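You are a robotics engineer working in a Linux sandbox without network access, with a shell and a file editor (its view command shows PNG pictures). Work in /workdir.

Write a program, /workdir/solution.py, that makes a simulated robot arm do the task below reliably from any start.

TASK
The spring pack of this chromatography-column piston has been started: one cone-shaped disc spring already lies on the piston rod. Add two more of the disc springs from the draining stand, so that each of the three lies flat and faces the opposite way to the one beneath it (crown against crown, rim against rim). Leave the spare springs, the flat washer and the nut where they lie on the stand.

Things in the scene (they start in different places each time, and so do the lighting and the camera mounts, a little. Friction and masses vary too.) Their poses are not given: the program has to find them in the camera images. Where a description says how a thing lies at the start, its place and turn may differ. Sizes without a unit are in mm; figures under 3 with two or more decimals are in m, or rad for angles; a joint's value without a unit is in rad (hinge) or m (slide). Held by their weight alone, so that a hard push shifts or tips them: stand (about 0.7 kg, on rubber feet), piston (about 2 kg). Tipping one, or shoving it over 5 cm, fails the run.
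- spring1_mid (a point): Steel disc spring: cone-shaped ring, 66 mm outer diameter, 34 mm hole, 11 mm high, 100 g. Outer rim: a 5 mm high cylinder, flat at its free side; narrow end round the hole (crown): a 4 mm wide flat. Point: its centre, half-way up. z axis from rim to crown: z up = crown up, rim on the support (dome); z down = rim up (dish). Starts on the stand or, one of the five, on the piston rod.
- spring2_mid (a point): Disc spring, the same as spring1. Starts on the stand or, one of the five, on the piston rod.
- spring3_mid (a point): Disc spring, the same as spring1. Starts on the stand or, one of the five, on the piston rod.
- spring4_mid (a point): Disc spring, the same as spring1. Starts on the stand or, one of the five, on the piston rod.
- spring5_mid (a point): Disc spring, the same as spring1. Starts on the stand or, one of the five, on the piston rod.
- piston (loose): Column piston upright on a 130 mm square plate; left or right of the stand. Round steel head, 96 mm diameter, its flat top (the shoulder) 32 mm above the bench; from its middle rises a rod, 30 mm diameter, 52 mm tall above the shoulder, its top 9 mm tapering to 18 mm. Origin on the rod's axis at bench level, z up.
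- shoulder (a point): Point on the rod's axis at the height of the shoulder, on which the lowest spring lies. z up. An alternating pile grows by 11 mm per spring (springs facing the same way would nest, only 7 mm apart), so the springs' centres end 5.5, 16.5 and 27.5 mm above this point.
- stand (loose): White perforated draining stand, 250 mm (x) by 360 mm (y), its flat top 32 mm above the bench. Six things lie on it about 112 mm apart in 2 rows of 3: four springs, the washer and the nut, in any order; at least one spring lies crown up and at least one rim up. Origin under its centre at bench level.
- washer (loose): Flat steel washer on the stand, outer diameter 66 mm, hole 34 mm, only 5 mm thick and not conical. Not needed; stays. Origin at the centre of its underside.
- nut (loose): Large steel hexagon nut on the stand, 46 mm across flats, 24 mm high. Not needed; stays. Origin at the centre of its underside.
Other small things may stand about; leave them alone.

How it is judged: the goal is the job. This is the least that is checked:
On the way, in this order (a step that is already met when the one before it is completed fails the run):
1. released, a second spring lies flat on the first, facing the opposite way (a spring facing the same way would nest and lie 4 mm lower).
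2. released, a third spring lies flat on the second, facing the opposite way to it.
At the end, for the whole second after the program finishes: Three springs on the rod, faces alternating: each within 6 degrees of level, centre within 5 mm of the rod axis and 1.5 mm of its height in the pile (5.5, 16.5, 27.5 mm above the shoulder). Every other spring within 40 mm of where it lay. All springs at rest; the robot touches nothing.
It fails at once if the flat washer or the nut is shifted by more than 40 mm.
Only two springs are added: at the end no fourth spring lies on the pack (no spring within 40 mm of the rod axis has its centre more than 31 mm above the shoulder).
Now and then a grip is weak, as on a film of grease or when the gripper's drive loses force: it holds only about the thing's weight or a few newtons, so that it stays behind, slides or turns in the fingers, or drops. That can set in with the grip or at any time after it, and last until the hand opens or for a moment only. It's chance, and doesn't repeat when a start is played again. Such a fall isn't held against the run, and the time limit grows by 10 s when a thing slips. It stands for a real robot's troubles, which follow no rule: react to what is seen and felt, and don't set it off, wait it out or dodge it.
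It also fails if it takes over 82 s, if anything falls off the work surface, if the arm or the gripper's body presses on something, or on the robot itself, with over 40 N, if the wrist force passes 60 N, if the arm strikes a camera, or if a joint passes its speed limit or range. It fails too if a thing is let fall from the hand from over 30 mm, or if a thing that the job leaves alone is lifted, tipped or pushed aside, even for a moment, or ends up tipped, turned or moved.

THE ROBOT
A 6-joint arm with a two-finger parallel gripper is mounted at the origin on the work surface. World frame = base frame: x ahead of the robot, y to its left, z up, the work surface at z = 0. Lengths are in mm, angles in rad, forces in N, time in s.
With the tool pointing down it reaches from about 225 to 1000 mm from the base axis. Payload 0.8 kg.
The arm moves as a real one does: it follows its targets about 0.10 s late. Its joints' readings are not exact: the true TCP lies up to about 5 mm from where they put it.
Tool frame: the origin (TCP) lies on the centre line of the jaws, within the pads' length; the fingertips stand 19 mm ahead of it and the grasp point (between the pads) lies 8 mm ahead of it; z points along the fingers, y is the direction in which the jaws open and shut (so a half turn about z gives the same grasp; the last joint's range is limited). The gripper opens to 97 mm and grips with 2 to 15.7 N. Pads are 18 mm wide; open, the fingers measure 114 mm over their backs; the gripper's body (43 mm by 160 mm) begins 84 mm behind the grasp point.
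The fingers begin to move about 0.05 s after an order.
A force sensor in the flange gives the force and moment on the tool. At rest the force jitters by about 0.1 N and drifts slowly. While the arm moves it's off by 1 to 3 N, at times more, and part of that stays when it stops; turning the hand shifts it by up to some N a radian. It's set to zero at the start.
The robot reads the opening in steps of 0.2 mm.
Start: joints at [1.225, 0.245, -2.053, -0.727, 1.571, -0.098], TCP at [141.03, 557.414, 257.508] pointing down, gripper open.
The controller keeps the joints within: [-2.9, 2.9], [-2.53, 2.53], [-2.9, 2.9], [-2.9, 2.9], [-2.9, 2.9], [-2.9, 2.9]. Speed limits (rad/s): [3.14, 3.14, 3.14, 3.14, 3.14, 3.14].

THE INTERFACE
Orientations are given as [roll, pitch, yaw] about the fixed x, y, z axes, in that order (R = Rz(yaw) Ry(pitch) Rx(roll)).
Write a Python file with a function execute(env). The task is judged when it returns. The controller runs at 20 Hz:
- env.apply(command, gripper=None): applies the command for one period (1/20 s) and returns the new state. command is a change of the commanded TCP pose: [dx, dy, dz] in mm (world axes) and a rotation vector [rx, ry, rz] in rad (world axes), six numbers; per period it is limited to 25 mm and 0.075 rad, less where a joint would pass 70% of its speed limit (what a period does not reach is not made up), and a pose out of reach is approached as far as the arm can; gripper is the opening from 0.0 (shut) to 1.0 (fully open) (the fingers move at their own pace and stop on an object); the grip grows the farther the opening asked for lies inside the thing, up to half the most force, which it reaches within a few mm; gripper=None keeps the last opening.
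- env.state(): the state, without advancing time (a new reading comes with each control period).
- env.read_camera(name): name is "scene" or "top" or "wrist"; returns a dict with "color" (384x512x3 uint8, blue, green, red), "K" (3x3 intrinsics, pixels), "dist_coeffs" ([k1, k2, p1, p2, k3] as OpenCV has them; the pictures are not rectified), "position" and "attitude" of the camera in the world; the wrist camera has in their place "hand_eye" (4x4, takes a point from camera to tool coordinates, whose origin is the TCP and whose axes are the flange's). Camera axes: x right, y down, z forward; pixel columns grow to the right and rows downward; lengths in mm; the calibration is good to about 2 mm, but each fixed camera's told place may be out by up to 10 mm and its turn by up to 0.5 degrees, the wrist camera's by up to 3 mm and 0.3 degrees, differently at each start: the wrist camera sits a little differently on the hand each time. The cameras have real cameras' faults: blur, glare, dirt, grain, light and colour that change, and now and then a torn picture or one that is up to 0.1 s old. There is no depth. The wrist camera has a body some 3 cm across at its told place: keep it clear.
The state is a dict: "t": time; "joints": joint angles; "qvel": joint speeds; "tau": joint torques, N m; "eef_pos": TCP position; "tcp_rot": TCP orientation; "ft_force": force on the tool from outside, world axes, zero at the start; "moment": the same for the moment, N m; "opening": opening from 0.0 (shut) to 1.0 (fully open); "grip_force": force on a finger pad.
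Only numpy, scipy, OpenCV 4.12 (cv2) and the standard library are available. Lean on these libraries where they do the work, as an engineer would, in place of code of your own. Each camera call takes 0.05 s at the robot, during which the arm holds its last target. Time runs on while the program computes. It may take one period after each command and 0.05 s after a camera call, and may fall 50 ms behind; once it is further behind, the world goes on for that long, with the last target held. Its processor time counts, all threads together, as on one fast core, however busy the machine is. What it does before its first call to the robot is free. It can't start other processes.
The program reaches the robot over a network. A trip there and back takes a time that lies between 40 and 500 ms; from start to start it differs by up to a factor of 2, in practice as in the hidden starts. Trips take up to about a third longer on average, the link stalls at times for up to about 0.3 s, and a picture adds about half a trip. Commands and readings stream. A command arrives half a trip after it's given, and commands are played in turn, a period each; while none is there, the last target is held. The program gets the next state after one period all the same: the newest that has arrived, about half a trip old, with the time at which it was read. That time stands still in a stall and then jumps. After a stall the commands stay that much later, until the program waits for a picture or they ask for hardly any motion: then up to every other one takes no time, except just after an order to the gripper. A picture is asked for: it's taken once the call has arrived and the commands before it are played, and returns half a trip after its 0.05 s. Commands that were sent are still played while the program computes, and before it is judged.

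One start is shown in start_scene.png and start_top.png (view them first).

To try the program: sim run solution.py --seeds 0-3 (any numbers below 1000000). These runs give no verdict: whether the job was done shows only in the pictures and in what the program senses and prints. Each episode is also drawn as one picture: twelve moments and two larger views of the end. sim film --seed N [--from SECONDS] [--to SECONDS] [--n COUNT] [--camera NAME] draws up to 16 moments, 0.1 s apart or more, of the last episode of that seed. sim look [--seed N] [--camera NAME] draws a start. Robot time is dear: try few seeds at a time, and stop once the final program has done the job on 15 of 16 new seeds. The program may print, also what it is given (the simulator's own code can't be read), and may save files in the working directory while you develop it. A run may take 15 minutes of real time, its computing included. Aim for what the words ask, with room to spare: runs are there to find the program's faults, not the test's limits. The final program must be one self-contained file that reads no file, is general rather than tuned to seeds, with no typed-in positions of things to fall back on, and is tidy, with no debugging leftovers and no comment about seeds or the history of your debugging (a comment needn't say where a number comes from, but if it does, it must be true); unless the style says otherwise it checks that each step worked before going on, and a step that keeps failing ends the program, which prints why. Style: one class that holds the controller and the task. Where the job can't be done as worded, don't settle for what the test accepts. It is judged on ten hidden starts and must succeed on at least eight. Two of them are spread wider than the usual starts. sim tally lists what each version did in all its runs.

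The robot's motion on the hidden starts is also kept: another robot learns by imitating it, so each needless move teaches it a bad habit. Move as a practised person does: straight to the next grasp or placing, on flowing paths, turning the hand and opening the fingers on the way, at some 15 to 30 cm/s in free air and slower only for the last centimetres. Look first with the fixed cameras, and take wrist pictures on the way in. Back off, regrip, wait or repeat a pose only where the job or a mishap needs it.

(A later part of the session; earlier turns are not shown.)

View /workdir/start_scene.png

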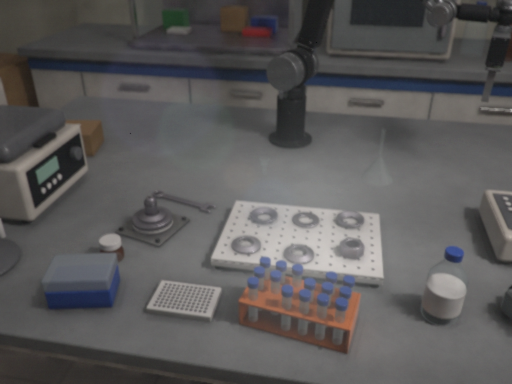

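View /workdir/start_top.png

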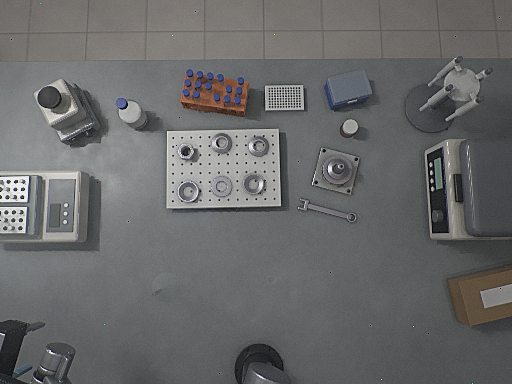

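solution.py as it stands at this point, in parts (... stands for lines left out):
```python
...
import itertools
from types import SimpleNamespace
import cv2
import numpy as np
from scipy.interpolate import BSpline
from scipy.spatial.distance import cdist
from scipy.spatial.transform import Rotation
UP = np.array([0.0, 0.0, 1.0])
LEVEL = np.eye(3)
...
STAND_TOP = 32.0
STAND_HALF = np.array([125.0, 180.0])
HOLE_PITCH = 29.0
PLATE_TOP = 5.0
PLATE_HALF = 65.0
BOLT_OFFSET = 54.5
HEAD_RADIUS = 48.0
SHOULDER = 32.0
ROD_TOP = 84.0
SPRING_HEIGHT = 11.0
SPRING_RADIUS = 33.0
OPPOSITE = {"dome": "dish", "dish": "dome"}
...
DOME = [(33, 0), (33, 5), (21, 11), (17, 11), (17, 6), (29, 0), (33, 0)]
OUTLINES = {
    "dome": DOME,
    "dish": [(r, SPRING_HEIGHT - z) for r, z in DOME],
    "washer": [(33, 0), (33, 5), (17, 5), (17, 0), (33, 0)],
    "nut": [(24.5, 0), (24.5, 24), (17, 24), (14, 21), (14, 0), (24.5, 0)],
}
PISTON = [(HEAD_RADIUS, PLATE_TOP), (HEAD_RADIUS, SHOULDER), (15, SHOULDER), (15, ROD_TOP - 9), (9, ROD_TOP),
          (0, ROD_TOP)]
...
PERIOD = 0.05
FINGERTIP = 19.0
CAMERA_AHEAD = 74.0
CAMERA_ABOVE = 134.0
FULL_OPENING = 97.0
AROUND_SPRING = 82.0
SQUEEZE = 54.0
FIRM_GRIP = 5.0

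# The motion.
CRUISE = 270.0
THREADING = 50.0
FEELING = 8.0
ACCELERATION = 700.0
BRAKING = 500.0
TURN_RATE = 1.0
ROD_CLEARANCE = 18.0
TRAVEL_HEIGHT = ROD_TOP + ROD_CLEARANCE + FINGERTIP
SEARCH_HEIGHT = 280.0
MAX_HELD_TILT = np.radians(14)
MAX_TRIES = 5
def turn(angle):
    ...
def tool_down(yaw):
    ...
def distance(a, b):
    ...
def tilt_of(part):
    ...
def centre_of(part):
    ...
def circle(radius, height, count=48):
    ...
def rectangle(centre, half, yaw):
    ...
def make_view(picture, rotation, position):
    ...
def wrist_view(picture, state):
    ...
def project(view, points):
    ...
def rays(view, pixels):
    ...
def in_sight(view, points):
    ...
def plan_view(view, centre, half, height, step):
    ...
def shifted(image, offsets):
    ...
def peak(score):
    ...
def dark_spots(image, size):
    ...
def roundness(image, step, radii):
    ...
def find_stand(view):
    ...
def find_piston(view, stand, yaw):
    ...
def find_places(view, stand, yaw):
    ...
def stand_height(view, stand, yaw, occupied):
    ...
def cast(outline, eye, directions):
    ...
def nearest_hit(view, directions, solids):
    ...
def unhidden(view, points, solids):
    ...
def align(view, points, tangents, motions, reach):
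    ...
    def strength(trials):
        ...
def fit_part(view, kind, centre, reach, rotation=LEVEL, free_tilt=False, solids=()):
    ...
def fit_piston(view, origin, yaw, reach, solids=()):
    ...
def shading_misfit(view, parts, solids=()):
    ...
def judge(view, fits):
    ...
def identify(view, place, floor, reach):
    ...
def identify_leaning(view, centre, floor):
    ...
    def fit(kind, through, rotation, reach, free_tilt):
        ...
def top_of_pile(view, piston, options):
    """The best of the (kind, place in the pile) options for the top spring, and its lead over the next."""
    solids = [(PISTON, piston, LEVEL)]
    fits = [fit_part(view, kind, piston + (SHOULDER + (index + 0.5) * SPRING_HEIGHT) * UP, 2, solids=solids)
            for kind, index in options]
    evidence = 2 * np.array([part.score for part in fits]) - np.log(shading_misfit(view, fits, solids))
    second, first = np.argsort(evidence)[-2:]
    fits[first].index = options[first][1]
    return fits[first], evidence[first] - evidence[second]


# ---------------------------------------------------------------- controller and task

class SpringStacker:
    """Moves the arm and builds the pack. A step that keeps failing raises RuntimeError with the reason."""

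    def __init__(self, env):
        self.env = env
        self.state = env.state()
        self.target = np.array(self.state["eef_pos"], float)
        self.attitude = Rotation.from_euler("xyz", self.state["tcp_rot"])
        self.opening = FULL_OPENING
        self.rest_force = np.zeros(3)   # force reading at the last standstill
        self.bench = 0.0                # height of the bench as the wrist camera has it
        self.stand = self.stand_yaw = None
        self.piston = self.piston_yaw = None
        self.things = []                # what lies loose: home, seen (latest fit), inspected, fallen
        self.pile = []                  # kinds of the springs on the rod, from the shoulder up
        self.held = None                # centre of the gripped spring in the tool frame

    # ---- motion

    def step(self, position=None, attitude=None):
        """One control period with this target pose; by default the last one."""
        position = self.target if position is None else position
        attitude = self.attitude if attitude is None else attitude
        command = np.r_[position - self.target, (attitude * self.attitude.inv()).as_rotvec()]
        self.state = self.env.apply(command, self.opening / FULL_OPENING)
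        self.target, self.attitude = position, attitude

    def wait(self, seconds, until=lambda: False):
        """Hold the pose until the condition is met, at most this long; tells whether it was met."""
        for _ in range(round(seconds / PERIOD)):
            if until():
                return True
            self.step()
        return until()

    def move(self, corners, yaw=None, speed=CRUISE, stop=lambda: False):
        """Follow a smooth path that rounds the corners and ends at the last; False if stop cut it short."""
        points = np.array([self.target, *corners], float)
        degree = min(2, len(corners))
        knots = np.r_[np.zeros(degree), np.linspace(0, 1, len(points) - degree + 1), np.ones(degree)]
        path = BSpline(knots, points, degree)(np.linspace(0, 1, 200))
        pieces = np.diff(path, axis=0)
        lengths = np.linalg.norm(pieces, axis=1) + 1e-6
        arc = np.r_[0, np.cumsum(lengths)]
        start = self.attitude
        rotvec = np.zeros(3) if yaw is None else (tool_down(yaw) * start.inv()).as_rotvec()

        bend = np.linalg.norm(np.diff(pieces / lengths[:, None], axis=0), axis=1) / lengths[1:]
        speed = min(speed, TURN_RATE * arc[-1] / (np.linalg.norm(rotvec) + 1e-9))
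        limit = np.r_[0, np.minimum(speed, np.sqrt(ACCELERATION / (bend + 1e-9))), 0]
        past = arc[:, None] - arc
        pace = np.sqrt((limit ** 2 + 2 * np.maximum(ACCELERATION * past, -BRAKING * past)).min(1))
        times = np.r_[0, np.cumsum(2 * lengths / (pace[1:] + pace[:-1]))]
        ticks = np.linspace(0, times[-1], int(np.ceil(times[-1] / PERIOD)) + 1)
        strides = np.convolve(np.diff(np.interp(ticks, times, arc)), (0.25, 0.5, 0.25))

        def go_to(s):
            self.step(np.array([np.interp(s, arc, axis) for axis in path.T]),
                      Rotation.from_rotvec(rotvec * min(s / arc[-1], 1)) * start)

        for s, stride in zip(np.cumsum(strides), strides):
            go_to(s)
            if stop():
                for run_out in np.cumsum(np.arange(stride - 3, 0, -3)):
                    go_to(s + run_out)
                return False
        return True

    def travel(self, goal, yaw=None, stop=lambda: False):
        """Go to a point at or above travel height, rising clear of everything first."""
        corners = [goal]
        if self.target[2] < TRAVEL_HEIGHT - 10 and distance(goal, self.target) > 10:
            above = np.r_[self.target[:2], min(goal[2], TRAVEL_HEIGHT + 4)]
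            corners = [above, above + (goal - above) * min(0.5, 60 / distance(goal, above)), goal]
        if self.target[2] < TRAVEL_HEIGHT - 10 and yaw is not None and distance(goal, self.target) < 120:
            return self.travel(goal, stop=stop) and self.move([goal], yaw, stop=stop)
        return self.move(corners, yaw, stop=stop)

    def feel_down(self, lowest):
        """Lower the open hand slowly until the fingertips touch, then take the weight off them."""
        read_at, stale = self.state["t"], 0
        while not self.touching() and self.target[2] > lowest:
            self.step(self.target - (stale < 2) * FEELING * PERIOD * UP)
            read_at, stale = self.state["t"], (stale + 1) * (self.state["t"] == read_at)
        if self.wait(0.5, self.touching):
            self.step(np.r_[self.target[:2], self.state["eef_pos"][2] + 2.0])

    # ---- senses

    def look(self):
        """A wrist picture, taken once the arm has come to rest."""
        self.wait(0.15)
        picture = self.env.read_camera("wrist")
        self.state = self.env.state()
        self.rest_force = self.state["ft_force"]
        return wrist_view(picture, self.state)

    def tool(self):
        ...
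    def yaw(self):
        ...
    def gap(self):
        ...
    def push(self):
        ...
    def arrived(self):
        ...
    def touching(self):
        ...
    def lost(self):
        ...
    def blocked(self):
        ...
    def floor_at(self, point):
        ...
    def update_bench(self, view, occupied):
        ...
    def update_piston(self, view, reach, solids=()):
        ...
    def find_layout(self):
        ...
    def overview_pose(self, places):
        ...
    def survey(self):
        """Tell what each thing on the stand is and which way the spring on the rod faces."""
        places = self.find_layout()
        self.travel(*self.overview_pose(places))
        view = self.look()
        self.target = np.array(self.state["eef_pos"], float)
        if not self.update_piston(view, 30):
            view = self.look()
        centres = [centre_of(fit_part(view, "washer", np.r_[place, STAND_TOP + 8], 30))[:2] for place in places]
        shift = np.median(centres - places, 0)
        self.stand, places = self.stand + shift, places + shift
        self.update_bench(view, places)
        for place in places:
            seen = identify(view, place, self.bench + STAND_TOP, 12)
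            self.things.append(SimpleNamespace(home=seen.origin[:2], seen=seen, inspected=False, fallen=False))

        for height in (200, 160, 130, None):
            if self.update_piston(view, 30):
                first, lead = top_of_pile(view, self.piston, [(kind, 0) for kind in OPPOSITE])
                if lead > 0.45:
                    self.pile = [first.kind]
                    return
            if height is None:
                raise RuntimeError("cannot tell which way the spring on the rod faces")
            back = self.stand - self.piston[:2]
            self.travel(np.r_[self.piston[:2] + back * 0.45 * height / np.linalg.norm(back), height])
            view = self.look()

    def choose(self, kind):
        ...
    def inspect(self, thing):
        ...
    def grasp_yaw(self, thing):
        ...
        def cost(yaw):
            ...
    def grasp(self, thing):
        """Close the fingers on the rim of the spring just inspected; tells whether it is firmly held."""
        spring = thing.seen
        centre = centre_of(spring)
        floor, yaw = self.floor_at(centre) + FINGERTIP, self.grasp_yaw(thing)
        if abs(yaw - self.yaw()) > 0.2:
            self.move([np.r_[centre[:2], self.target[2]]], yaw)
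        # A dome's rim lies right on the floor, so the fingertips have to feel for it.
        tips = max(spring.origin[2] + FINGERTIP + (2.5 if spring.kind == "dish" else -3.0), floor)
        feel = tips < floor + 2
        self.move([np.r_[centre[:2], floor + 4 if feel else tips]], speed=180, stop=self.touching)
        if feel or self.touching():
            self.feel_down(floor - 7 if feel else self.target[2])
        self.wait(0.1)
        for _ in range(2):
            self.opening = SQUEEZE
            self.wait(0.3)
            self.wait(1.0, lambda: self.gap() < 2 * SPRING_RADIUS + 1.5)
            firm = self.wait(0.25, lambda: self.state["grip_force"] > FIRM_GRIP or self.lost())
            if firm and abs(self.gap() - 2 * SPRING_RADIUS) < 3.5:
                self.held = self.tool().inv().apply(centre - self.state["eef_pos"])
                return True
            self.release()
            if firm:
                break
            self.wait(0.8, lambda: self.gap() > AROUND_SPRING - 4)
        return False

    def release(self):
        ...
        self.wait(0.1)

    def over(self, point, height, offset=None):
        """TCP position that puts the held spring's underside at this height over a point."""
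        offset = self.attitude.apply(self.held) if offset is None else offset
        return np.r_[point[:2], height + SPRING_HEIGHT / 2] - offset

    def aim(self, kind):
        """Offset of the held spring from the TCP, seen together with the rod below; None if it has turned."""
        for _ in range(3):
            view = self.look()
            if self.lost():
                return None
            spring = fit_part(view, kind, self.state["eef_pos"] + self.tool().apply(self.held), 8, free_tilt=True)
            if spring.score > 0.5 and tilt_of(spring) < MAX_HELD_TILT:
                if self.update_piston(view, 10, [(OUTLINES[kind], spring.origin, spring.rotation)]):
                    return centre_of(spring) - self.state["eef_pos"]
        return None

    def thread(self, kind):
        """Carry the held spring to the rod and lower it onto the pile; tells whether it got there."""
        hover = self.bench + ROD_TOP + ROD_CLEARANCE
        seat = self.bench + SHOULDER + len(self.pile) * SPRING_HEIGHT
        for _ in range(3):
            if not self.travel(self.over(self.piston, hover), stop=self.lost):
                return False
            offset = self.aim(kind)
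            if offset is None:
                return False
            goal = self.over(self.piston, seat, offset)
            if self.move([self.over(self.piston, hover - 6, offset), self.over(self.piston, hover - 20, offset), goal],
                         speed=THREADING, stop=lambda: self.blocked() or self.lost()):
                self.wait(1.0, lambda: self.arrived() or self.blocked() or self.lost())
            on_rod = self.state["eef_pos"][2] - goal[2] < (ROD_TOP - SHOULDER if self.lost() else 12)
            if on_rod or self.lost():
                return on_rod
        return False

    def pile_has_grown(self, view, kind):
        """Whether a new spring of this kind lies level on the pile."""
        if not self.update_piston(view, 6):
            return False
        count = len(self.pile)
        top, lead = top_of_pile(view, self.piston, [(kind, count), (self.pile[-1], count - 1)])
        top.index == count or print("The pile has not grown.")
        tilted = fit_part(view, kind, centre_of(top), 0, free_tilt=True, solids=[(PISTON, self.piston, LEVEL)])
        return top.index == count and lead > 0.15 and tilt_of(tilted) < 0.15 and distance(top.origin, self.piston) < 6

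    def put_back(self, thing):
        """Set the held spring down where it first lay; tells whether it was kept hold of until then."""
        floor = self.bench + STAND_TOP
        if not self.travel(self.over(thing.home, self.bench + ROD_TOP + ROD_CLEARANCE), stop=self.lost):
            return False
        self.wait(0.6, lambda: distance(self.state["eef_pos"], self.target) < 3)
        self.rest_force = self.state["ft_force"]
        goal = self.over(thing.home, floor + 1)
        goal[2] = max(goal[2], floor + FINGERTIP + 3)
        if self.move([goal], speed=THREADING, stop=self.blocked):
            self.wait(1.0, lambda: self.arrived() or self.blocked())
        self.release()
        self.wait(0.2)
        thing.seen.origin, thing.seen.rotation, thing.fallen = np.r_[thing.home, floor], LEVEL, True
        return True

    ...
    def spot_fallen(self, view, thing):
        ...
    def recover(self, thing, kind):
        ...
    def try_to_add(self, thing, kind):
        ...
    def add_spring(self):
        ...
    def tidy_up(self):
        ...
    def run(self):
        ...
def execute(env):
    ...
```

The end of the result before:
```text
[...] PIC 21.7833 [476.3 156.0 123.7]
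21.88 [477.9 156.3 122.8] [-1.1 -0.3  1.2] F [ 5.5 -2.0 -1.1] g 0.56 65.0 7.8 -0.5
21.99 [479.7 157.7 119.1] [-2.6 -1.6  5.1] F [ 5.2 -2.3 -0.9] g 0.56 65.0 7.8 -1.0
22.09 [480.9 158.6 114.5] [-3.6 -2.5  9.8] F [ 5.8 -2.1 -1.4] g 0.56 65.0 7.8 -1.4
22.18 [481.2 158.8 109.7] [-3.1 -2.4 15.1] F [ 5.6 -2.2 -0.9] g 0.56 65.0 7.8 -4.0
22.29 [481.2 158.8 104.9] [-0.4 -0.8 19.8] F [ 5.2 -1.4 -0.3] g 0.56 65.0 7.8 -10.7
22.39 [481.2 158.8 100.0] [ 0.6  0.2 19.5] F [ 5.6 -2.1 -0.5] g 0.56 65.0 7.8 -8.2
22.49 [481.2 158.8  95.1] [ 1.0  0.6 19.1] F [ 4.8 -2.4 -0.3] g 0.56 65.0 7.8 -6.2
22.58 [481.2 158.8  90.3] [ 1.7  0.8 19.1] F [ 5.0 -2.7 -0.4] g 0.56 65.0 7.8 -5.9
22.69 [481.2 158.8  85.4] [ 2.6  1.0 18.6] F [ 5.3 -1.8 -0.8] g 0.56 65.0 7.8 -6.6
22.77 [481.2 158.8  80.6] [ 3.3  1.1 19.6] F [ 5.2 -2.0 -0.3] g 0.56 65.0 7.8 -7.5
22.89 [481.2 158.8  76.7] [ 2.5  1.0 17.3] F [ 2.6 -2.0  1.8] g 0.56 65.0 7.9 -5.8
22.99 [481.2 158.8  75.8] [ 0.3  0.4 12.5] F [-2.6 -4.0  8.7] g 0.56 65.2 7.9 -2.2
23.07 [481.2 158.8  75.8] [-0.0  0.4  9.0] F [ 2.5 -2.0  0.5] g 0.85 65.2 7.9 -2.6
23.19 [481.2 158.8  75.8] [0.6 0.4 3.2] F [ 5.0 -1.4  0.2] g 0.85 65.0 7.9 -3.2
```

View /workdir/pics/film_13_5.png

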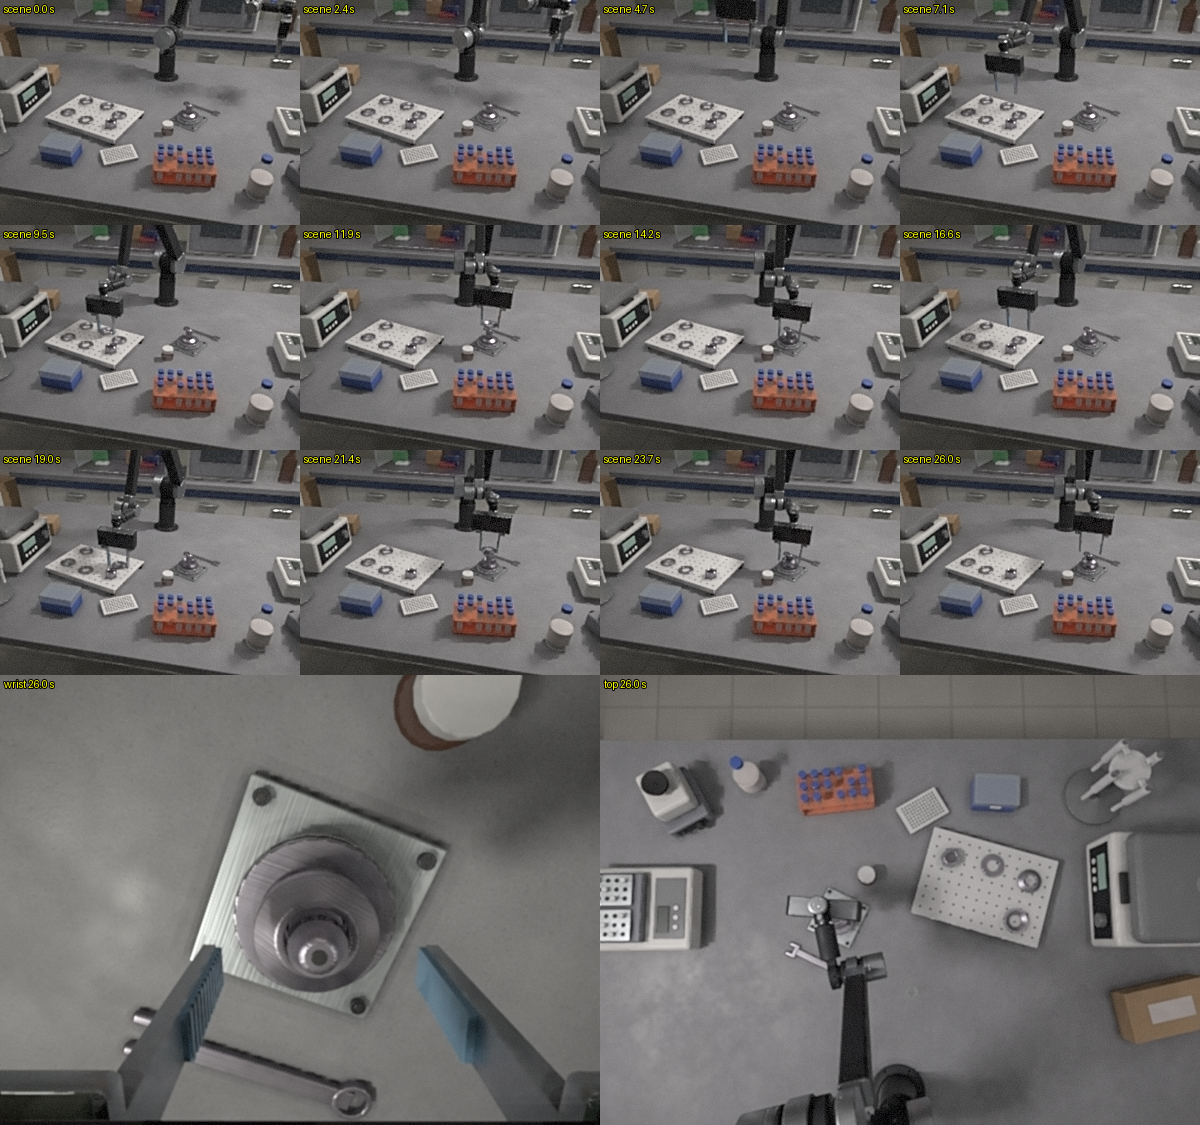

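```bash
cd /workdir; cat > t7.py <<'E'
import pickle,numpy as np,glob
from scipy.optimize import least_squares
np.set_printoptions(precision=1,suppress=True,linewidth=220)
Ls=[pickle.load(open(f,'rb')) for f in sorted(glob.glob('logs/*.pkl'))]
q=np.array([s['joints'] for L in Ls for c,g,s in L['log']]); p=np.array([s['eef_pos'] for L in Ls for c,g,s in L['log']])
r=p[:,0]*np.cos(q[:,0])+p[:,1]*np.sin(q[:,0]); t=-p[:,0]*np.sin(q[:,0])+p[:,1]*np.cos(q[:,0]); print(t.mean(),t.std())
for sg in ((1,1),(-1,1),(1,-1),(-1,-1)):
    print(sg,np.std(q[:,1]+sg[0]*q[:,2]+sg[1]*q[:,3])*1000)
def B(q):
    a=np.c_[q[:,1],q[:,1]+q[:,2],q[:,1]+q[:,2]+q[:,3]]
    return np.c_[np.exp(1j*a),np.ones(len(q))]
for conj in (1,-1):
    w=np.linalg.lstsq(B(conj*q),r+1j*p[:,2],rcond=None)[0]; e=np.abs(B(conj*q)@w-(r+1j*p[:,2])).mean(); print(w,e)
    if e<1: W,C=w,conj
S=np.mean(q[:,1:4].sum(1))
L=Ls[-1] if 0 else pickle.load(open('logs/2186651.pkl','rb'))
T=L['s0']['eef_pos']+np.cumsum([c[:3] for c,g,s in L['log']],0)+[.15,.4,.75]
Q=np.array([s['joints'] for c,g,s in L['log']])
for k in (3,5,6):
  i=L['pics'][k][2]; print(k)
  for j in range(i-10,i+34,2):
    rr=np.sqrt(T[j,0]**2+T[j,1]**2-t.mean()**2)
    f=lambda x:(lambda z:[z.real,z.imag])((B(C*np.array([[0,x[0],x[1],S-x[0]-x[1]]]))@W)[0]-(rr+1j*T[j,2]))
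    x=least_squares(f,Q[j,1:3]).x; x=np.r_[x,S-x.sum()]
    print((x-Q[i,1:4])*1000,(Q[j,1:4]-Q[i,1:4])*1000)
E
python3 t7.py
```

```text
56.40686807424202 0.19940917095885027
(1, 1) 353.76421490553815
(-1, 1) 4.140470549619069
(1, -1) 446.8416926288786
(-1, -1) 476.2244485529325
[-653.3-272.3j -354.2 +33.9j   86.7+329.1j  891.8+645.6j] 19.69556131656353
[760.4 -17.7j 477.1+209.2j -43.8 +46.7j 135.7+116.4j] 13.342005412726
3
Traceback (most recent call last):
  File "/workdir/t7.py", line 24, in <module>
    x=least_squares(f,Q[j,1:3]).x; x=np.r_[x,S-x.sum()]
      ~~~~~~~~~~~~~^^^^^^^^^^^^
  File "/workdir/t7.py", line 23, in <lambda>
    f=lambda x:(lambda z:[z.real,z.imag])((B(C*np.array([[0,x[0],x[1],S-x[0]-x[1]]]))@W)[0]-(rr+1j*T[j,2]))
                                             ^
NameError: name 'C' is not defined
```

```bash
cd /workdir; sed -i 's/a=np.c_\[q\[:,1\],q\[:,1\]+q\[:,2\],q\[:,1\]+q\[:,2\]+q\[:,3\]\]/a=np.c_[q[:,1],q[:,1]-q[:,2],q[:,1]-q[:,2]+q[:,3]]/; s/S=np.mean(q\[:,1:4\].sum(1))/S=np.mean(q[:,1]-q[:,2]+q[:,3])/; s/S-x\[0\]-x\[1\]/S-x[0]+x[1]/; s/S-x.sum()/S-x[0]+x[1]/' t7.py; python3 t7.py
```

```text
56.40686807424202 0.19940917095885027
(1, 1) 353.76421490553815
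(-1, 1) 4.140470549619069
(1, -1) 446.8416926288786
(-1, -1) 476.2244485529325
[-422.5-335.7j  251.3-212.3j -497.3-169.8j  719.8+808.5j] 21.416651359558518
[ -0. +490.5j  -0. +408.9j 192.1+147.6j  -0. +245.5j] 9.173059115284302e-05
3
[ -4.2 -10.   -6.4] [-18.4 -49.6 -24.4]
[-1.6 -4.  -3. ] [-18.4 -44.  -19.7]
[-0.3 -1.  -1.3] [-17.3 -33.9 -14.4]
[ 0.3  0.4 -0.5] [-13.5 -23.8  -8.7]
[ 0.3  0.4 -0.5] [ -9.  -14.5  -4.4]
[ 0.9  0.4 -1.1] [0. 0. 0.]
[ 8.8  0.  -9.4] [0.1 0.3 0. ]
[ 21.9  -1.1 -23.6] [0.2 0.4 0. ]
[ 35.   -2.8 -38.4] [0.5 0.5 0. ]
[ 48.   -4.8 -53.4] [ 5.2  0.6 -2.4]
[ 61.1  -6.5 -68.3] [ 16.4   0.6 -16.1]
[ 74.4  -8.2 -83.1] [ 30.1   0.6 -30.9]
[ 87.7  -9.6 -97.9] [ 43.5   0.6 -46.3]
[ 101.   -10.9 -112.5] [ 54.4   0.6 -59.1]
[ 114.5  -12.  -127.1] [ 69.6  -3.1 -76.6]
[ 128.   -12.9 -141.5] [ 81.7  -6.4 -90.1]
[ 141.6  -13.7 -155.9] [  96.1   -9.  -106.4]
[ 154.7  -14.3 -169.6] [ 106.1  -10.1 -117.4]
[ 161.4  -14.5 -176.5] [ 124.1  -11.9 -136.8]
[ 161.9  -14.6 -177. ] [ 136.5  -12.9 -150. ]
[ 161.9  -14.6 -177. ] [ 149.9  -13.7 -163.8]
[ 161.9  -14.6 -177. ] [ 159.8  -14.2 -173.1]
5
[ -7.8 -18.2 -10.5] [ -51.4 -102.5  -55.7]
[-2.9 -7.1 -4.4] [-41.4 -79.7 -42.9]
[-0.6 -1.9 -1.5] [-31.2 -56.7 -30.3]
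[ 0.3  0.2 -0.3] [-23.5 -39.5 -20.8]
[ 0.3  0.2 -0.3] [-13.5 -20.5 -10.7]
[ 0.7  0.1 -0.8] [0. 0. 0.]
[ 8.  -1.5 -9.6] [0.1 0.1 0. ]
[ 28.6  -5.5 -34.3] [0.2 0.2 0. ]
[ 62.2 -11.  -73.3] [ 0.7  0.2 -0. ]
[  97.2  -15.1 -112.5] [ 3.4  0.2 -1.4]
[ 123.2  -17.2 -140.6] [ 20.8   0.2 -25.8]
[ 138.9  -18.1 -157.2] [ 47.5  -0.6 -57.2]
[ 144.5  -18.4 -163.1] [ 86.3  -5.7 -98.3]
[ 145.8  -18.4 -164.4] [ 120.2   -9.6 -132.8]
[ 147.7  -18.4 -166.3] [ 134.8  -12.5 -149.2]
[ 149.6  -18.4 -168.2] [ 144.   -15.4 -159.9]
[ 151.5  -18.4 -170.2] [ 145.3  -16.5 -162.9]
[ 153.4  -18.4 -172.1] [ 145.9  -17.2 -165.1]
[ 155.3  -18.4 -174. ] [ 147.8  -17.7 -167. ]
[ 157.2  -18.4 -175.9] [ 149.3  -17.9 -168.3]
[ 146.2  -18.4 -164.8] [ 151.7  -18.4 -171.7]
[ 146.2  -18.4 -164.8] [ 152.1  -19.1 -174.2]
6
[-1.3 -1.  -2.1] [2.8 3.  4. ]
[-0.7  0.3 -1.4] [ 0.7 -1.8  1.5]
[-0.3  1.1 -0.9] [ 0.  -3.3  0.7]
[-0.2  1.5 -0.7] [-0.  -3.3  0.7]
[-0.2  1.5 -0.7] [-0.  -3.3  0.7]
[ 0.4  1.7 -1.1] [0. 0. 0.]
[ 8.3  4.4 -6.3] [ 0.   0.8 -0. ]
[ 21.8   7.2 -17. ] [ 0.   1.2 -0.1]
[ 35.2   7.3 -30.3] [ 0.   1.6 -0.7]
[ 48.2   5.5 -45. ] [ 0.8  3.9 -5.8]
[ 61.1   3.8 -59.7] [  7.1   6.4 -12. ]
[ 74.2   2.2 -74.4] [ 26.4   7.9 -25.3]
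[ 87.4   0.8 -89. ] [ 40.8   7.9 -39. ]
[ 100.6   -0.5 -103.5] [ 55.1   7.9 -53.6]
[ 113.9   -1.6 -117.9] [ 68.9   8.  -68.3]
[ 126.8   -2.5 -131.7] [ 82.3   7.1 -83. ]
[ 133.4   -2.9 -138.6] [ 95.3   2.6 -96.7]
[ 133.8   -2.9 -139.1] [ 107.7   -1.6 -111.6]
[ 133.8   -2.9 -139.1] [ 121.5   -1.6 -125.6]
[ 133.8   -2.9 -139.1] [ 131.8   -1.6 -135.6]
[ 130.7   -2.7 -135.8] [ 134.5   -1.6 -138.9]
[ 114.4   -1.6 -118.4] [ 134.5   -1.7 -138.9]
```

```bash
cd /workdir; python3 - <<'E'
s=open('solution.py').read()
def rep(a,b):
    global s
    assert s.count(a)==1,(s.count(a),a)
    s=s.replace(a,b)
def between(a,b,new):
    global s
    i=s.index(a); j=s.index(b,i); s=s[:i]+new+s[j:]
between('        pieces = np.diff(path, axis=0)','        past = arc','''        pieces = np.diff(path, axis=0)
        lengths = np.linalg.norm(pieces, axis=1) + 1e-6
        bend = np.linalg.norm(np.diff(pieces / lengths[:, None], axis=0), axis=1) / lengths[1:]

        # The hand turns only where the fingers are above the things on the stand.
        start = self.attitude
        rotvec = np.zeros(3) if yaw is None else (tool_down(yaw) * start.inv()).as_rotvec()
        share = lengths * (path[1:, 2] > TRAVEL_HEIGHT - 35) + 1e-12
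        share /= share.sum()
        lengths = np.hypot(lengths, share * np.linalg.norm(rotvec) * CRUISE / TURN_RATE)
        arc, turned = np.r_[0, np.cumsum(lengths)], np.r_[0, np.cumsum(share)]

        limit = np.r_[0, np.minimum(speed, np.sqrt(ACCELERATION / (bend + 1e-9))), 0]
''')
rep("Rotation.from_rotvec(rotvec * min(s / arc[-1], 1)) * start","Rotation.from_rotvec(rotvec * np.interp(s, arc, turned)) * start")
between('        if self.target[2] < TRAVEL_HEIGHT - 10 and yaw is not None','        return self.move(corners, yaw','')
between('    def feel_down','    # ---- senses','''    def feel_down(self, lowest):
        """Lower the open hand until the fingertips touch, then take the weight off them.

        The target never runs far ahead of the arm, so the force stays low however late the readings are.
        """
        for _ in range(round(4 / PERIOD)):
            if self.touching() or self.target[2] <= lowest:
                break
            room = self.target[2] - self.state["eef_pos"][2] + FEELING_LEAD
            self.step(self.target - np.clip(room, 0.02, FEELING * PERIOD) * UP)
        if self.wait(0.5, self.touching):
            self.step(np.r_[self.target[:2], self.state["eef_pos"][2] + 2.5])

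''')
rep("FEELING = 8.0\n","FEELING = 6.0\nFEELING_LEAD = 2.4\n")
rep("floor + 4 if feel","floor + 3.3 if feel")
between('    def thread','    def pile_has_grown','''    def thread(self, kind):
        """Carry the held spring to the rod and lower it onto the pile; tells whether it got there."""
        hover = self.bench + ROD_TOP + ROD_CLEARANCE
        seat = self.bench + SHOULDER + len(self.pile) * SPRING_HEIGHT
        # Joints stick for a moment when they reverse. Halting a little short of the rod and beyond it in
        # reach sets base and elbow going the right way before the hole meets the rod.
        outward = self.piston[:2] / np.linalg.norm(self.piston[:2])
        sideways = turn(np.pi / 2) @ outward
        halt = self.piston[:2] + 6 * outward + 3 * np.sign((self.target - self.piston)[:2] @ sideways) * sideways
        for _ in range(3):
            if not self.travel(self.over(halt, hover), stop=self.lost):
                return False
            offset = self.aim(kind)
            if offset is None:
                return False
            corners = [self.over(self.piston, height, offset) for height in (hover - 5, hover - 18, seat)]
            self.lower(corners)
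            on_rod = self.state["eef_pos"][2] - corners[-1][2] < (ROD_TOP - SHOULDER if self.lost() else 12)
            if on_rod or self.lost():
                return on_rod
        return False

''')
rep('''    def aim(self''','''    def lower(self, corners):
        """Lower the held spring along the corners; it carries on after a graze and halts if blocked or lost."""
        for _ in range(2):
            through = self.move(corners, speed=THREADING, stop=lambda: self.blocked() or self.lost())
            self.wait(0.7, lambda: self.arrived() or self.lost() or through and self.blocked())
            if through or self.blocked() or self.lost():
                return
            corners = corners[-1:]

    def aim(self''')
rep('''        if self.move([goal], speed=THREADING, stop=self.blocked):
            self.wait(1.0, lambda: self.arrived() or self.blocked())
''','''        self.lower([goal])
''')
rep('''        top.index == count or print("The pile has not grown.")\n''','')
rep("lead > 0.15 and","lead > 0.1 and")
between("        if not self.update_piston(view, 30):\n            view = self.look()","        centres =",'')
open('solution.py','w').write(s)
E
cat >> harness.py <<'E'
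    # summary of forces while threading / touching
    F=np.array([s['ft_force'] for c,g,s in log]); G=np.array([s['grip_force'] for c,g,s in log]); O=np.array([s['opening'] for c,g,s in log])*97
    idx=[p[2] for p in pics]+[len(log)]
    print('seg peak', [round(float(np.linalg.norm(F[a:b]-F[a],axis=1).max()),1) for a,b in zip(idx[2:],idx[3:]) if b>a], 'weak', [round(log[i][2]['t'],1) for i in np.where((np.abs(O-65)<1.5)&(G<4)&(np.array([g for c,g,s in log])<.6))[0]])
E
cat solution.py harness.py > dev.py; sim run dev.py --seeds 8-15 | grep -v -e fit_piston -e drawn
```

```text
seed 8: ran (25.65 s, 0.84 s of it while the program computed)
  peaks (forces smoothed over 0.04 s; joint_speed as a share of its limit): {'wrist_N': 15.25, 'joint_speed': 0.24}
  printed:
        identify dome c=1.58 s=1.05 [524.5  46.9  41.2] tilt 0
        identify dish c=0.62 s=0.65 [515.7 147.9  41.2] tilt 0
        identify dome c=1.46 s=0.95 [503.6 251.5  41.2] tilt 0
        identify dome c=0.70 s=0.72 [643.7  35.7  41.2] tilt 0
        identify dish c=1.33 s=0.70 [616.3 138.5  41.2] tilt 0
        identify dome c=1.39 s=1.09 [597.3 274.8  41.2] tilt 0
        top_of_pile dish 0 lead 0.88 s=0.79 [0.6 0.4]
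        identify dome c=1.73 s=1.35 [521.   47.4  41.7] tilt 0
      9.5 grasp True held [ 0.3 -0.8 12.7] gap 65.0 gf 8.8 push [ 0.4 -3.   7.5] bench 4.2 yaw 0.44
      12.2 aim [ -0.1   0.5 -12.7] tool [ 0.1 -0.4 12.7]
      13.9 thread True push [1.  0.2 0.4] dz 0.5
        top_of_pile dome 1 lead 1.85 s=1.26 [ 1.2 -0.9]
        identify dish c=1.55 s=1.05 [615.1 138.   41.8] tilt 0
      18.6 grasp True held [-0.3 -0.1 15.6] gap 65.4 gf 7.9 push [ 0.6  0.1 -0.4] bench 4.3 yaw 0.44
      21.4 aim [ -1.2   0.5 -15.6] tool [-0.9 -0.9 15.6]
      22.8 thread True push [ 0.1 -0.8  0.8] dz 0.5
        top_of_pile dish 2 lead 0.27 s=1.04 [ 1.2 -0.8]
    Done: the pack is dish, dome, dish.
    /workdir/logs/725884.pkl
    seg peak [16.2, 3.9, 2.9, 3.5, 2.9, 2.5] weak [9.5]
seed 9: ran (24.66 s, 0.65 s of it while the program computed)
  peaks (forces smoothed over 0.04 s; joint_speed as a share of its limit): {'wrist_N': 12.45, 'joint_speed': 0.2}
  printed:
        identify dish c=1.37 s=1.05 [ 515.3 -241.5   42.6] tilt 0
        identify dome c=1.71 s=1.13 [ 528.9 -141.1   42.6] tilt 0
        identify dome c=0.68 s=0.74 [509.  -39.5  42.6] tilt 0
        identify dome c=1.48 s=1.08 [ 620.4 -223.1   42.6] tilt 0
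        identify dish c=0.70 s=0.82 [ 636.  -128.4   42.6] tilt 0
        identify dome c=2.11 s=0.99 [635.5  -9.1  42.6] tilt 0
        top_of_pile dish 0 lead 0.96 s=0.81 [-1.4  0. ]
        identify dome c=1.44 s=0.93 [633.8  -9.6  41.3] tilt 0
      8.9 grasp True held [-0.7  0.1 13.6] gap 65.4 gf 8.7 push [ 0.1 -2.2  9.3] bench 3.8 yaw 0.17
      10.9 aim [ -1.2  -2.1 -13.6] tool [-1.5  1.9 13.6]
      12.7 thread True push [-0.1  0.5 -0.3] dz 0.5
        top_of_pile dome 1 lead 0.38 s=0.56 [ 1.1 -0.2]
        identify dish c=1.40 s=0.89 [ 511.1 -243.3   41.6] tilt 0
      17.4 grasp True held [-0.5 -0.2 15.9] gap 65.2 gf 7.9 push [ 0.3 -0.8  0.8] bench 4.1 yaw 0.17
      20.4 aim [ -0.7  -2.  -15.9] tool [-1.   1.8 15.9]
      21.9 thread True push [ 0.3 -0.3 -0. ] dz 0.4
        top_of_pile dish 2 lead 0.59 s=0.60 [1.9 0.3]
    Done: the pack is dish, dome, dish.
    /workdir/logs/681889.pkl
    seg peak [12.8, 2.0, 3.4, 3.1, 3.5, 2.4] weak []
seed 10: ran (23.27 s, 0.74 s of it while the program computed)
  peaks (forces smoothed over 0.04 s; joint_speed as a share of its limit): {'wrist_N': 13.12, 'joint_speed': 0.26}
  printed:
        identify dish c=1.18 s=0.94 [491.8  53.1  40.4] tilt 0
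        identify dish c=0.84 s=1.01 [498.5 172.7  40.4] tilt 0
        identify dish c=1.39 s=1.19 [487.8 276.2  40.4] tilt 0
        identify dome c=1.78 s=1.09 [590.   41.   40.4] tilt 0
        identify dome c=0.62 s=0.68 [606.8 154.4  40.4] tilt 0
        identify dome c=1.27 s=1.03 [609.7 289.2  40.4] tilt 0
        top_of_pile dome 0 lead 1.52 s=0.93 [0.8 0.5]
        identify dish c=1.52 s=0.96 [486.5  55.   39.8] tilt 0
      7.9 grasp True held [-0.4  0.  16. ] gap 65.2 gf 7.8 push [-0.2  0.2 -0.1] bench 2.3 yaw 0.17
      10.2 aim [ -0.5   1.7 -16. ] tool [-0.3 -1.7 16. ]
      11.9 thread True push [-0.1  0.2  0.2] dz 1.0
        top_of_pile dish 1 lead 0.98 s=0.89 [ 1.4 -0.6]
        identify dome c=1.39 s=1.11 [589.  40.  39.] tilt 0
      16.8 grasp True held [-0.7  0.6 15.7] gap 64.9 gf 10.2 push [ 0.   0.6 10.6] bench 1.5 yaw 0.17
      19.1 aim [ -2.3   1.  -15.7] tool [-2.  -1.3 15.7]
      20.4 thread True push [ 0.5 -0.1 -0.3] dz 1.2
        top_of_pile dome 2 lead 0.99 s=0.84 [2.2 0. ]
    Done: the pack is dome, dish, dome.
    /workdir/logs/202886.pkl
    seg peak [3.9, 2.5, 2.4, 13.7, 2.5, 2.6] weak [7.9]
seed 11: ran (23.22 s, 0.78 s of it while the program computed)
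  peaks (forces smoothed over 0.04 s; joint_speed as a share of its limit): {'wrist_N': 10.24, 'joint_speed': 0.25}
  printed:
        identify dish c=1.62 s=0.91 [519.9 -11.7  39.8] tilt 0
        identify dish c=0.78 s=0.69 [532.   99.4  39.8] tilt 0
        identify dish c=1.47 s=0.95 [560.5 221.8  39.8] tilt 0
        identify dome c=1.57 s=1.10 [653.6  -0.1  39.8] tilt 0
        identify dish c=0.67 s=0.85 [650.4  92.6  39.8] tilt 0
        identify dome c=1.62 s=0.99 [647.5 178.   39.8] tilt 0
        top_of_pile dome 0 lead 0.94 s=0.90 [ 0.3 -0.9]
        identify dish c=1.40 s=1.07 [518.2 -11.1  39.4] tilt 0
      8.1 grasp True held [-0.2 -0.5 16. ] gap 65.2 gf 7.9 push [ 0.1 -0.   0.1] bench 1.9 yaw -0.26
      10.3 aim [ -0.   -1.2 -16. ] tool [ 0.3  1.2 16. ]
      12.0 thread True push [ 0.2  0.3 -0.3] dz 0.8
        top_of_pile dish 1 lead 0.37 s=0.87 [ 0.6 -0.1]
        identify dome c=1.58 s=1.07 [651.6   0.7  39.1] tilt 0
      16.8 grasp True held [ 0.2  1.6 15.9] gap 65.4 gf 8.6 push [1.9 2.8 4.6] bench 1.6 yaw -0.52
      19.0 aim [ -1.3  -1.3 -15.9] tool [-0.6  1.8 15.9]
      20.4 thread True push [ 0.5 -1.1  0.2] dz 1.3
        top_of_pile dome 2 lead 1.58 s=0.94 [ 1.  -0.7]
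    Done: the pack is dome, dish, dome.
    /workdir/logs/695885.pkl
    seg peak [2.6, 3.4, 2.5, 9.8, 1.5, 2.0] weak []
seed 12: ran (26.84 s, 0.93 s of it while the program computed)
  peaks (forces smoothed over 0.04 s; joint_speed as a share of its limit): {'wrist_N': 17.6, 'joint_speed': 0.26}
  printed:
        identify dish c=2.23 s=1.30 [ 344.2 -382.8   43.8] tilt 0
        identify dome c=1.28 s=1.21 [ 357.  -267.3   43.8] tilt 0
        identify dome c=0.71 s=0.76 [ 382.5 -137.4   43.8] tilt 0
        identify dome c=1.63 s=1.88 [ 446.5 -381.    43.8] tilt 0
        identify dish c=1.04 s=1.26 [ 486.5 -256.9   43.8] tilt 0
        identify dish c=1.51 s=0.87 [ 503.6 -124.7   43.8] tilt 0
        top_of_pile dome 0 lead 1.49 s=0.98 [0.9 0.2]
        identify dish c=1.48 s=1.02 [ 501.  -123.9   42.4] tilt 0
      8.8 grasp True held [-0.9 -0.5 16.3] gap 65.2 gf 7.8 push [1.  0.2 0.3] bench 4.9 yaw 0.26
      11.2 aim [ -1.5  -0.5 -16.3] tool [-1.6  0.1 16.3]
      12.9 thread True push [0.1 1.4 1.3] dz 1.3
        top_of_pile dish 1 lead 0.20 s=0.79 [ 1.4 -0.1]
        identify dome c=1.25 s=0.83 [ 353.2 -266.9   42.7] tilt 0
      19.4 grasp True held [ 0.6  1.1 11.9] gap 65.0 gf 8.5 push [ 1.9 -0.5  1. ] bench 5.2 yaw 0.26
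      22.4 aim [  0.1  -0.  -11.9] tool [ 0.1  0.1 11.9]
      23.8 thread True push [ 1.  0. -1.] dz 1.1
        top_of_pile dome 2 lead 1.11 s=0.76 [0.8 0.4]
    Done: the pack is dome, dish, dome.
    /workdir/logs/911952.pkl
    seg peak [3.4, 2.0, 2.7, 18.3, 1.8, 1.6] weak [8.7]
seed 13: ran (29.11 s, 2.16 s of it while the program computed)
  peaks (forces smoothed over 0.04 s; joint_speed as a share of its limit): {'wrist_N': 13.88, 'joint_speed': 0.2}
  printed:
        identify dome c=1.71 s=1.10 [ 417.2 -368.    42.7] tilt 0
        identify dome c=1.76 s=1.28 [ 413.5 -268.3   42.7] tilt 0
        identify dish c=0.64 s=0.65 [ 402.2 -147.7   42.7] tilt 0
        identify dome c=1.24 s=1.01 [ 524.8 -404.5   42.7] tilt 0
        identify dish c=1.90 s=0.95 [ 515.5 -282.8   42.7] tilt 0
        identify dome c=0.79 s=0.63 [ 520.  -161.6   42.7] tilt 0
        top_of_pile dome 0 lead 0.05 s=0.82 [-6.8  4.9]
        top_of_pile dish 0 lead 1.07 s=0.94 [-0.9  0.2]
        identify dome c=1.54 s=1.02 [ 411.  -268.1   42.4] tilt 0
      12.9 grasp True held [ 0.5 -0.8 11.9] gap 65.0 gf 9.0 push [-0.8 -3.5  8.4] bench 4.9 yaw -0.35
      15.7 aim [ -1.2  -1.4 -11.9] tool [-0.7  1.7 11.9]
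      17.3 thread True push [0.2 0.9 0.5] dz 0.6
        top_of_pile dome 1 lead 0.60 s=0.80 [ 1.4 -0.1]
        identify dish c=1.26 s=0.90 [ 512.1 -281.3   41.4] tilt 0
      22.1 grasp True held [-0.3 -0.1 15.7] gap 64.9 gf 7.9 push [ 0.1 -0.2  0.2] bench 3.9 yaw -0.35
      24.9 aim [ -1.1  -1.7 -15.7] tool [-0.5  2.  15.7]
      26.3 thread True push [ 0.7 -0.3  0.3] dz 0.7
        top_of_pile dish 2 lead 0.43 s=0.71 [ 1.6 -0.4]
    Done: the pack is dish, dome, dish.
    /workdir/logs/346959.pkl
    seg peak [2.5, 14.4, 3.3, 2.4, 3.6, 2.5, 1.4] weak []
seed 14: ran (26.67 s, 0.76 s of it while the program computed)
  peaks (forces smoothed over 0.04 s; joint_speed as a share of its limit): {'wrist_N': 13.05, 'joint_speed': 0.16}
  printed:
        identify dish c=1.54 s=0.98 [ 589.1 -233.9   41.8] tilt 0
        identify dome c=1.18 s=0.99 [ 609.5 -125.6   41.8] tilt 0
        identify dome c=1.44 s=0.95 [579.7 -16.9  41.8] tilt 0
        identify dish c=0.73 s=0.68 [ 733.8 -239.3   41.8] tilt 0
        identify dish c=0.65 s=0.75 [ 706.5 -125.3   41.8] tilt 0
        identify dome c=1.53 s=1.08 [693.7   1.8  41.8] tilt 0
        top_of_pile dish 0 lead 1.35 s=0.96 [0.1 0. ]
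        identify dome c=1.48 s=1.03 [691.5   0.9  41.1] tilt 0
      9.6 grasp True held [-0.3 -0.2 14. ] gap 65.2 gf 8.2 push [0.4 0.1 6.5] bench 3.6 yaw -0.00
      11.9 aim [ -1.2  -1.3 -14. ] tool [-1.2  1.3 14. ]
      13.6 thread True push [ 0.3 -0.2  0.7] dz 1.1
        top_of_pile dome 1 lead 1.06 s=0.91 [0.9 0.2]
        identify dish c=2.09 s=1.04 [ 585.3 -235.6   41.9] tilt 0
      18.9 grasp True held [-0.4 -0.1 15.8] gap 65.2 gf 7.9 push [ 0.3 -0.9  0.4] bench 4.4 yaw -0.00
      22.2 aim [ -1.6  -1.3 -15.8] tool [-1.6  1.3 15.8]
      23.7 thread True push [0.4 1.  0.7] dz 0.6
        top_of_pile dish 2 lead 0.61 s=0.78 [1.2 0.4]
    Done: the pack is dish, dome, dish.
    /workdir/logs/210958.pkl
    seg peak [13.2, 3.0, 2.8, 3.7, 3.4, 1.7] weak []
seed 15: ran (26.85 s, 0.47 s of it while the program computed)
  peaks (forces smoothed over 0.04 s; joint_speed as a share of its limit): {'wrist_N': 18.4, 'joint_speed': 0.31}
  printed:
        identify dish c=1.72 s=0.80 [434.7   7.5  43.6] tilt 0
        identify dome c=1.51 s=0.90 [431.2 125.   43.6] tilt 0
        identify dish c=0.57 s=0.63 [442.3 235.5  43.6] tilt 0
        identify dish c=2.32 s=0.93 [535.2 -17.7  43.6] tilt 0
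        identify dish c=0.76 s=0.80 [548.4  99.9  43.6] tilt 0
        identify dome c=1.29 s=0.94 [562.3 228.2  43.6] tilt 0
        top_of_pile dome 0 lead 0.64 s=0.85 [-1.   0.3]
        identify dish c=1.60 s=0.79 [432.1   7.8  42.4] tilt 0
      8.3 grasp True held [-0.3 -0.1 16.1] gap 64.9 gf 7.9 push [-0.4 -0.1  0.2] bench 4.9 yaw -0.26
      10.9 aim [  0.7   2.  -16.1] tool [ 0.2 -2.1 16.1]
      12.7 thread True push [-0.6  1.1  5.4] dz 0.1
        top_of_pile dish 1 lead 0.77 s=0.82 [ 0.2 -0.6]
        identify dome c=1.75 s=1.00 [431.  126.3  42.1] tilt 0
      19.2 grasp True held [ 1.5 -0.2 12.3] gap 65.0 gf 8.1 push [1.2 2.  2.1] bench 4.6 yaw -0.26
      22.2 aim [  0.9   2.4 -12.3] tool [ 0.2 -2.5 12.3]
      23.7 thread True push [0.3 0.5 0.1] dz 1.0
        top_of_pile dome 2 lead 1.61 s=0.82 [ 0.3 -0.5]
    Done: the pack is dome, dish, dome.
    /workdir/logs/934968.pkl
    seg peak [3.3, 5.4, 3.2, 20.1, 3.6, 1.5] weak []
8 run
```

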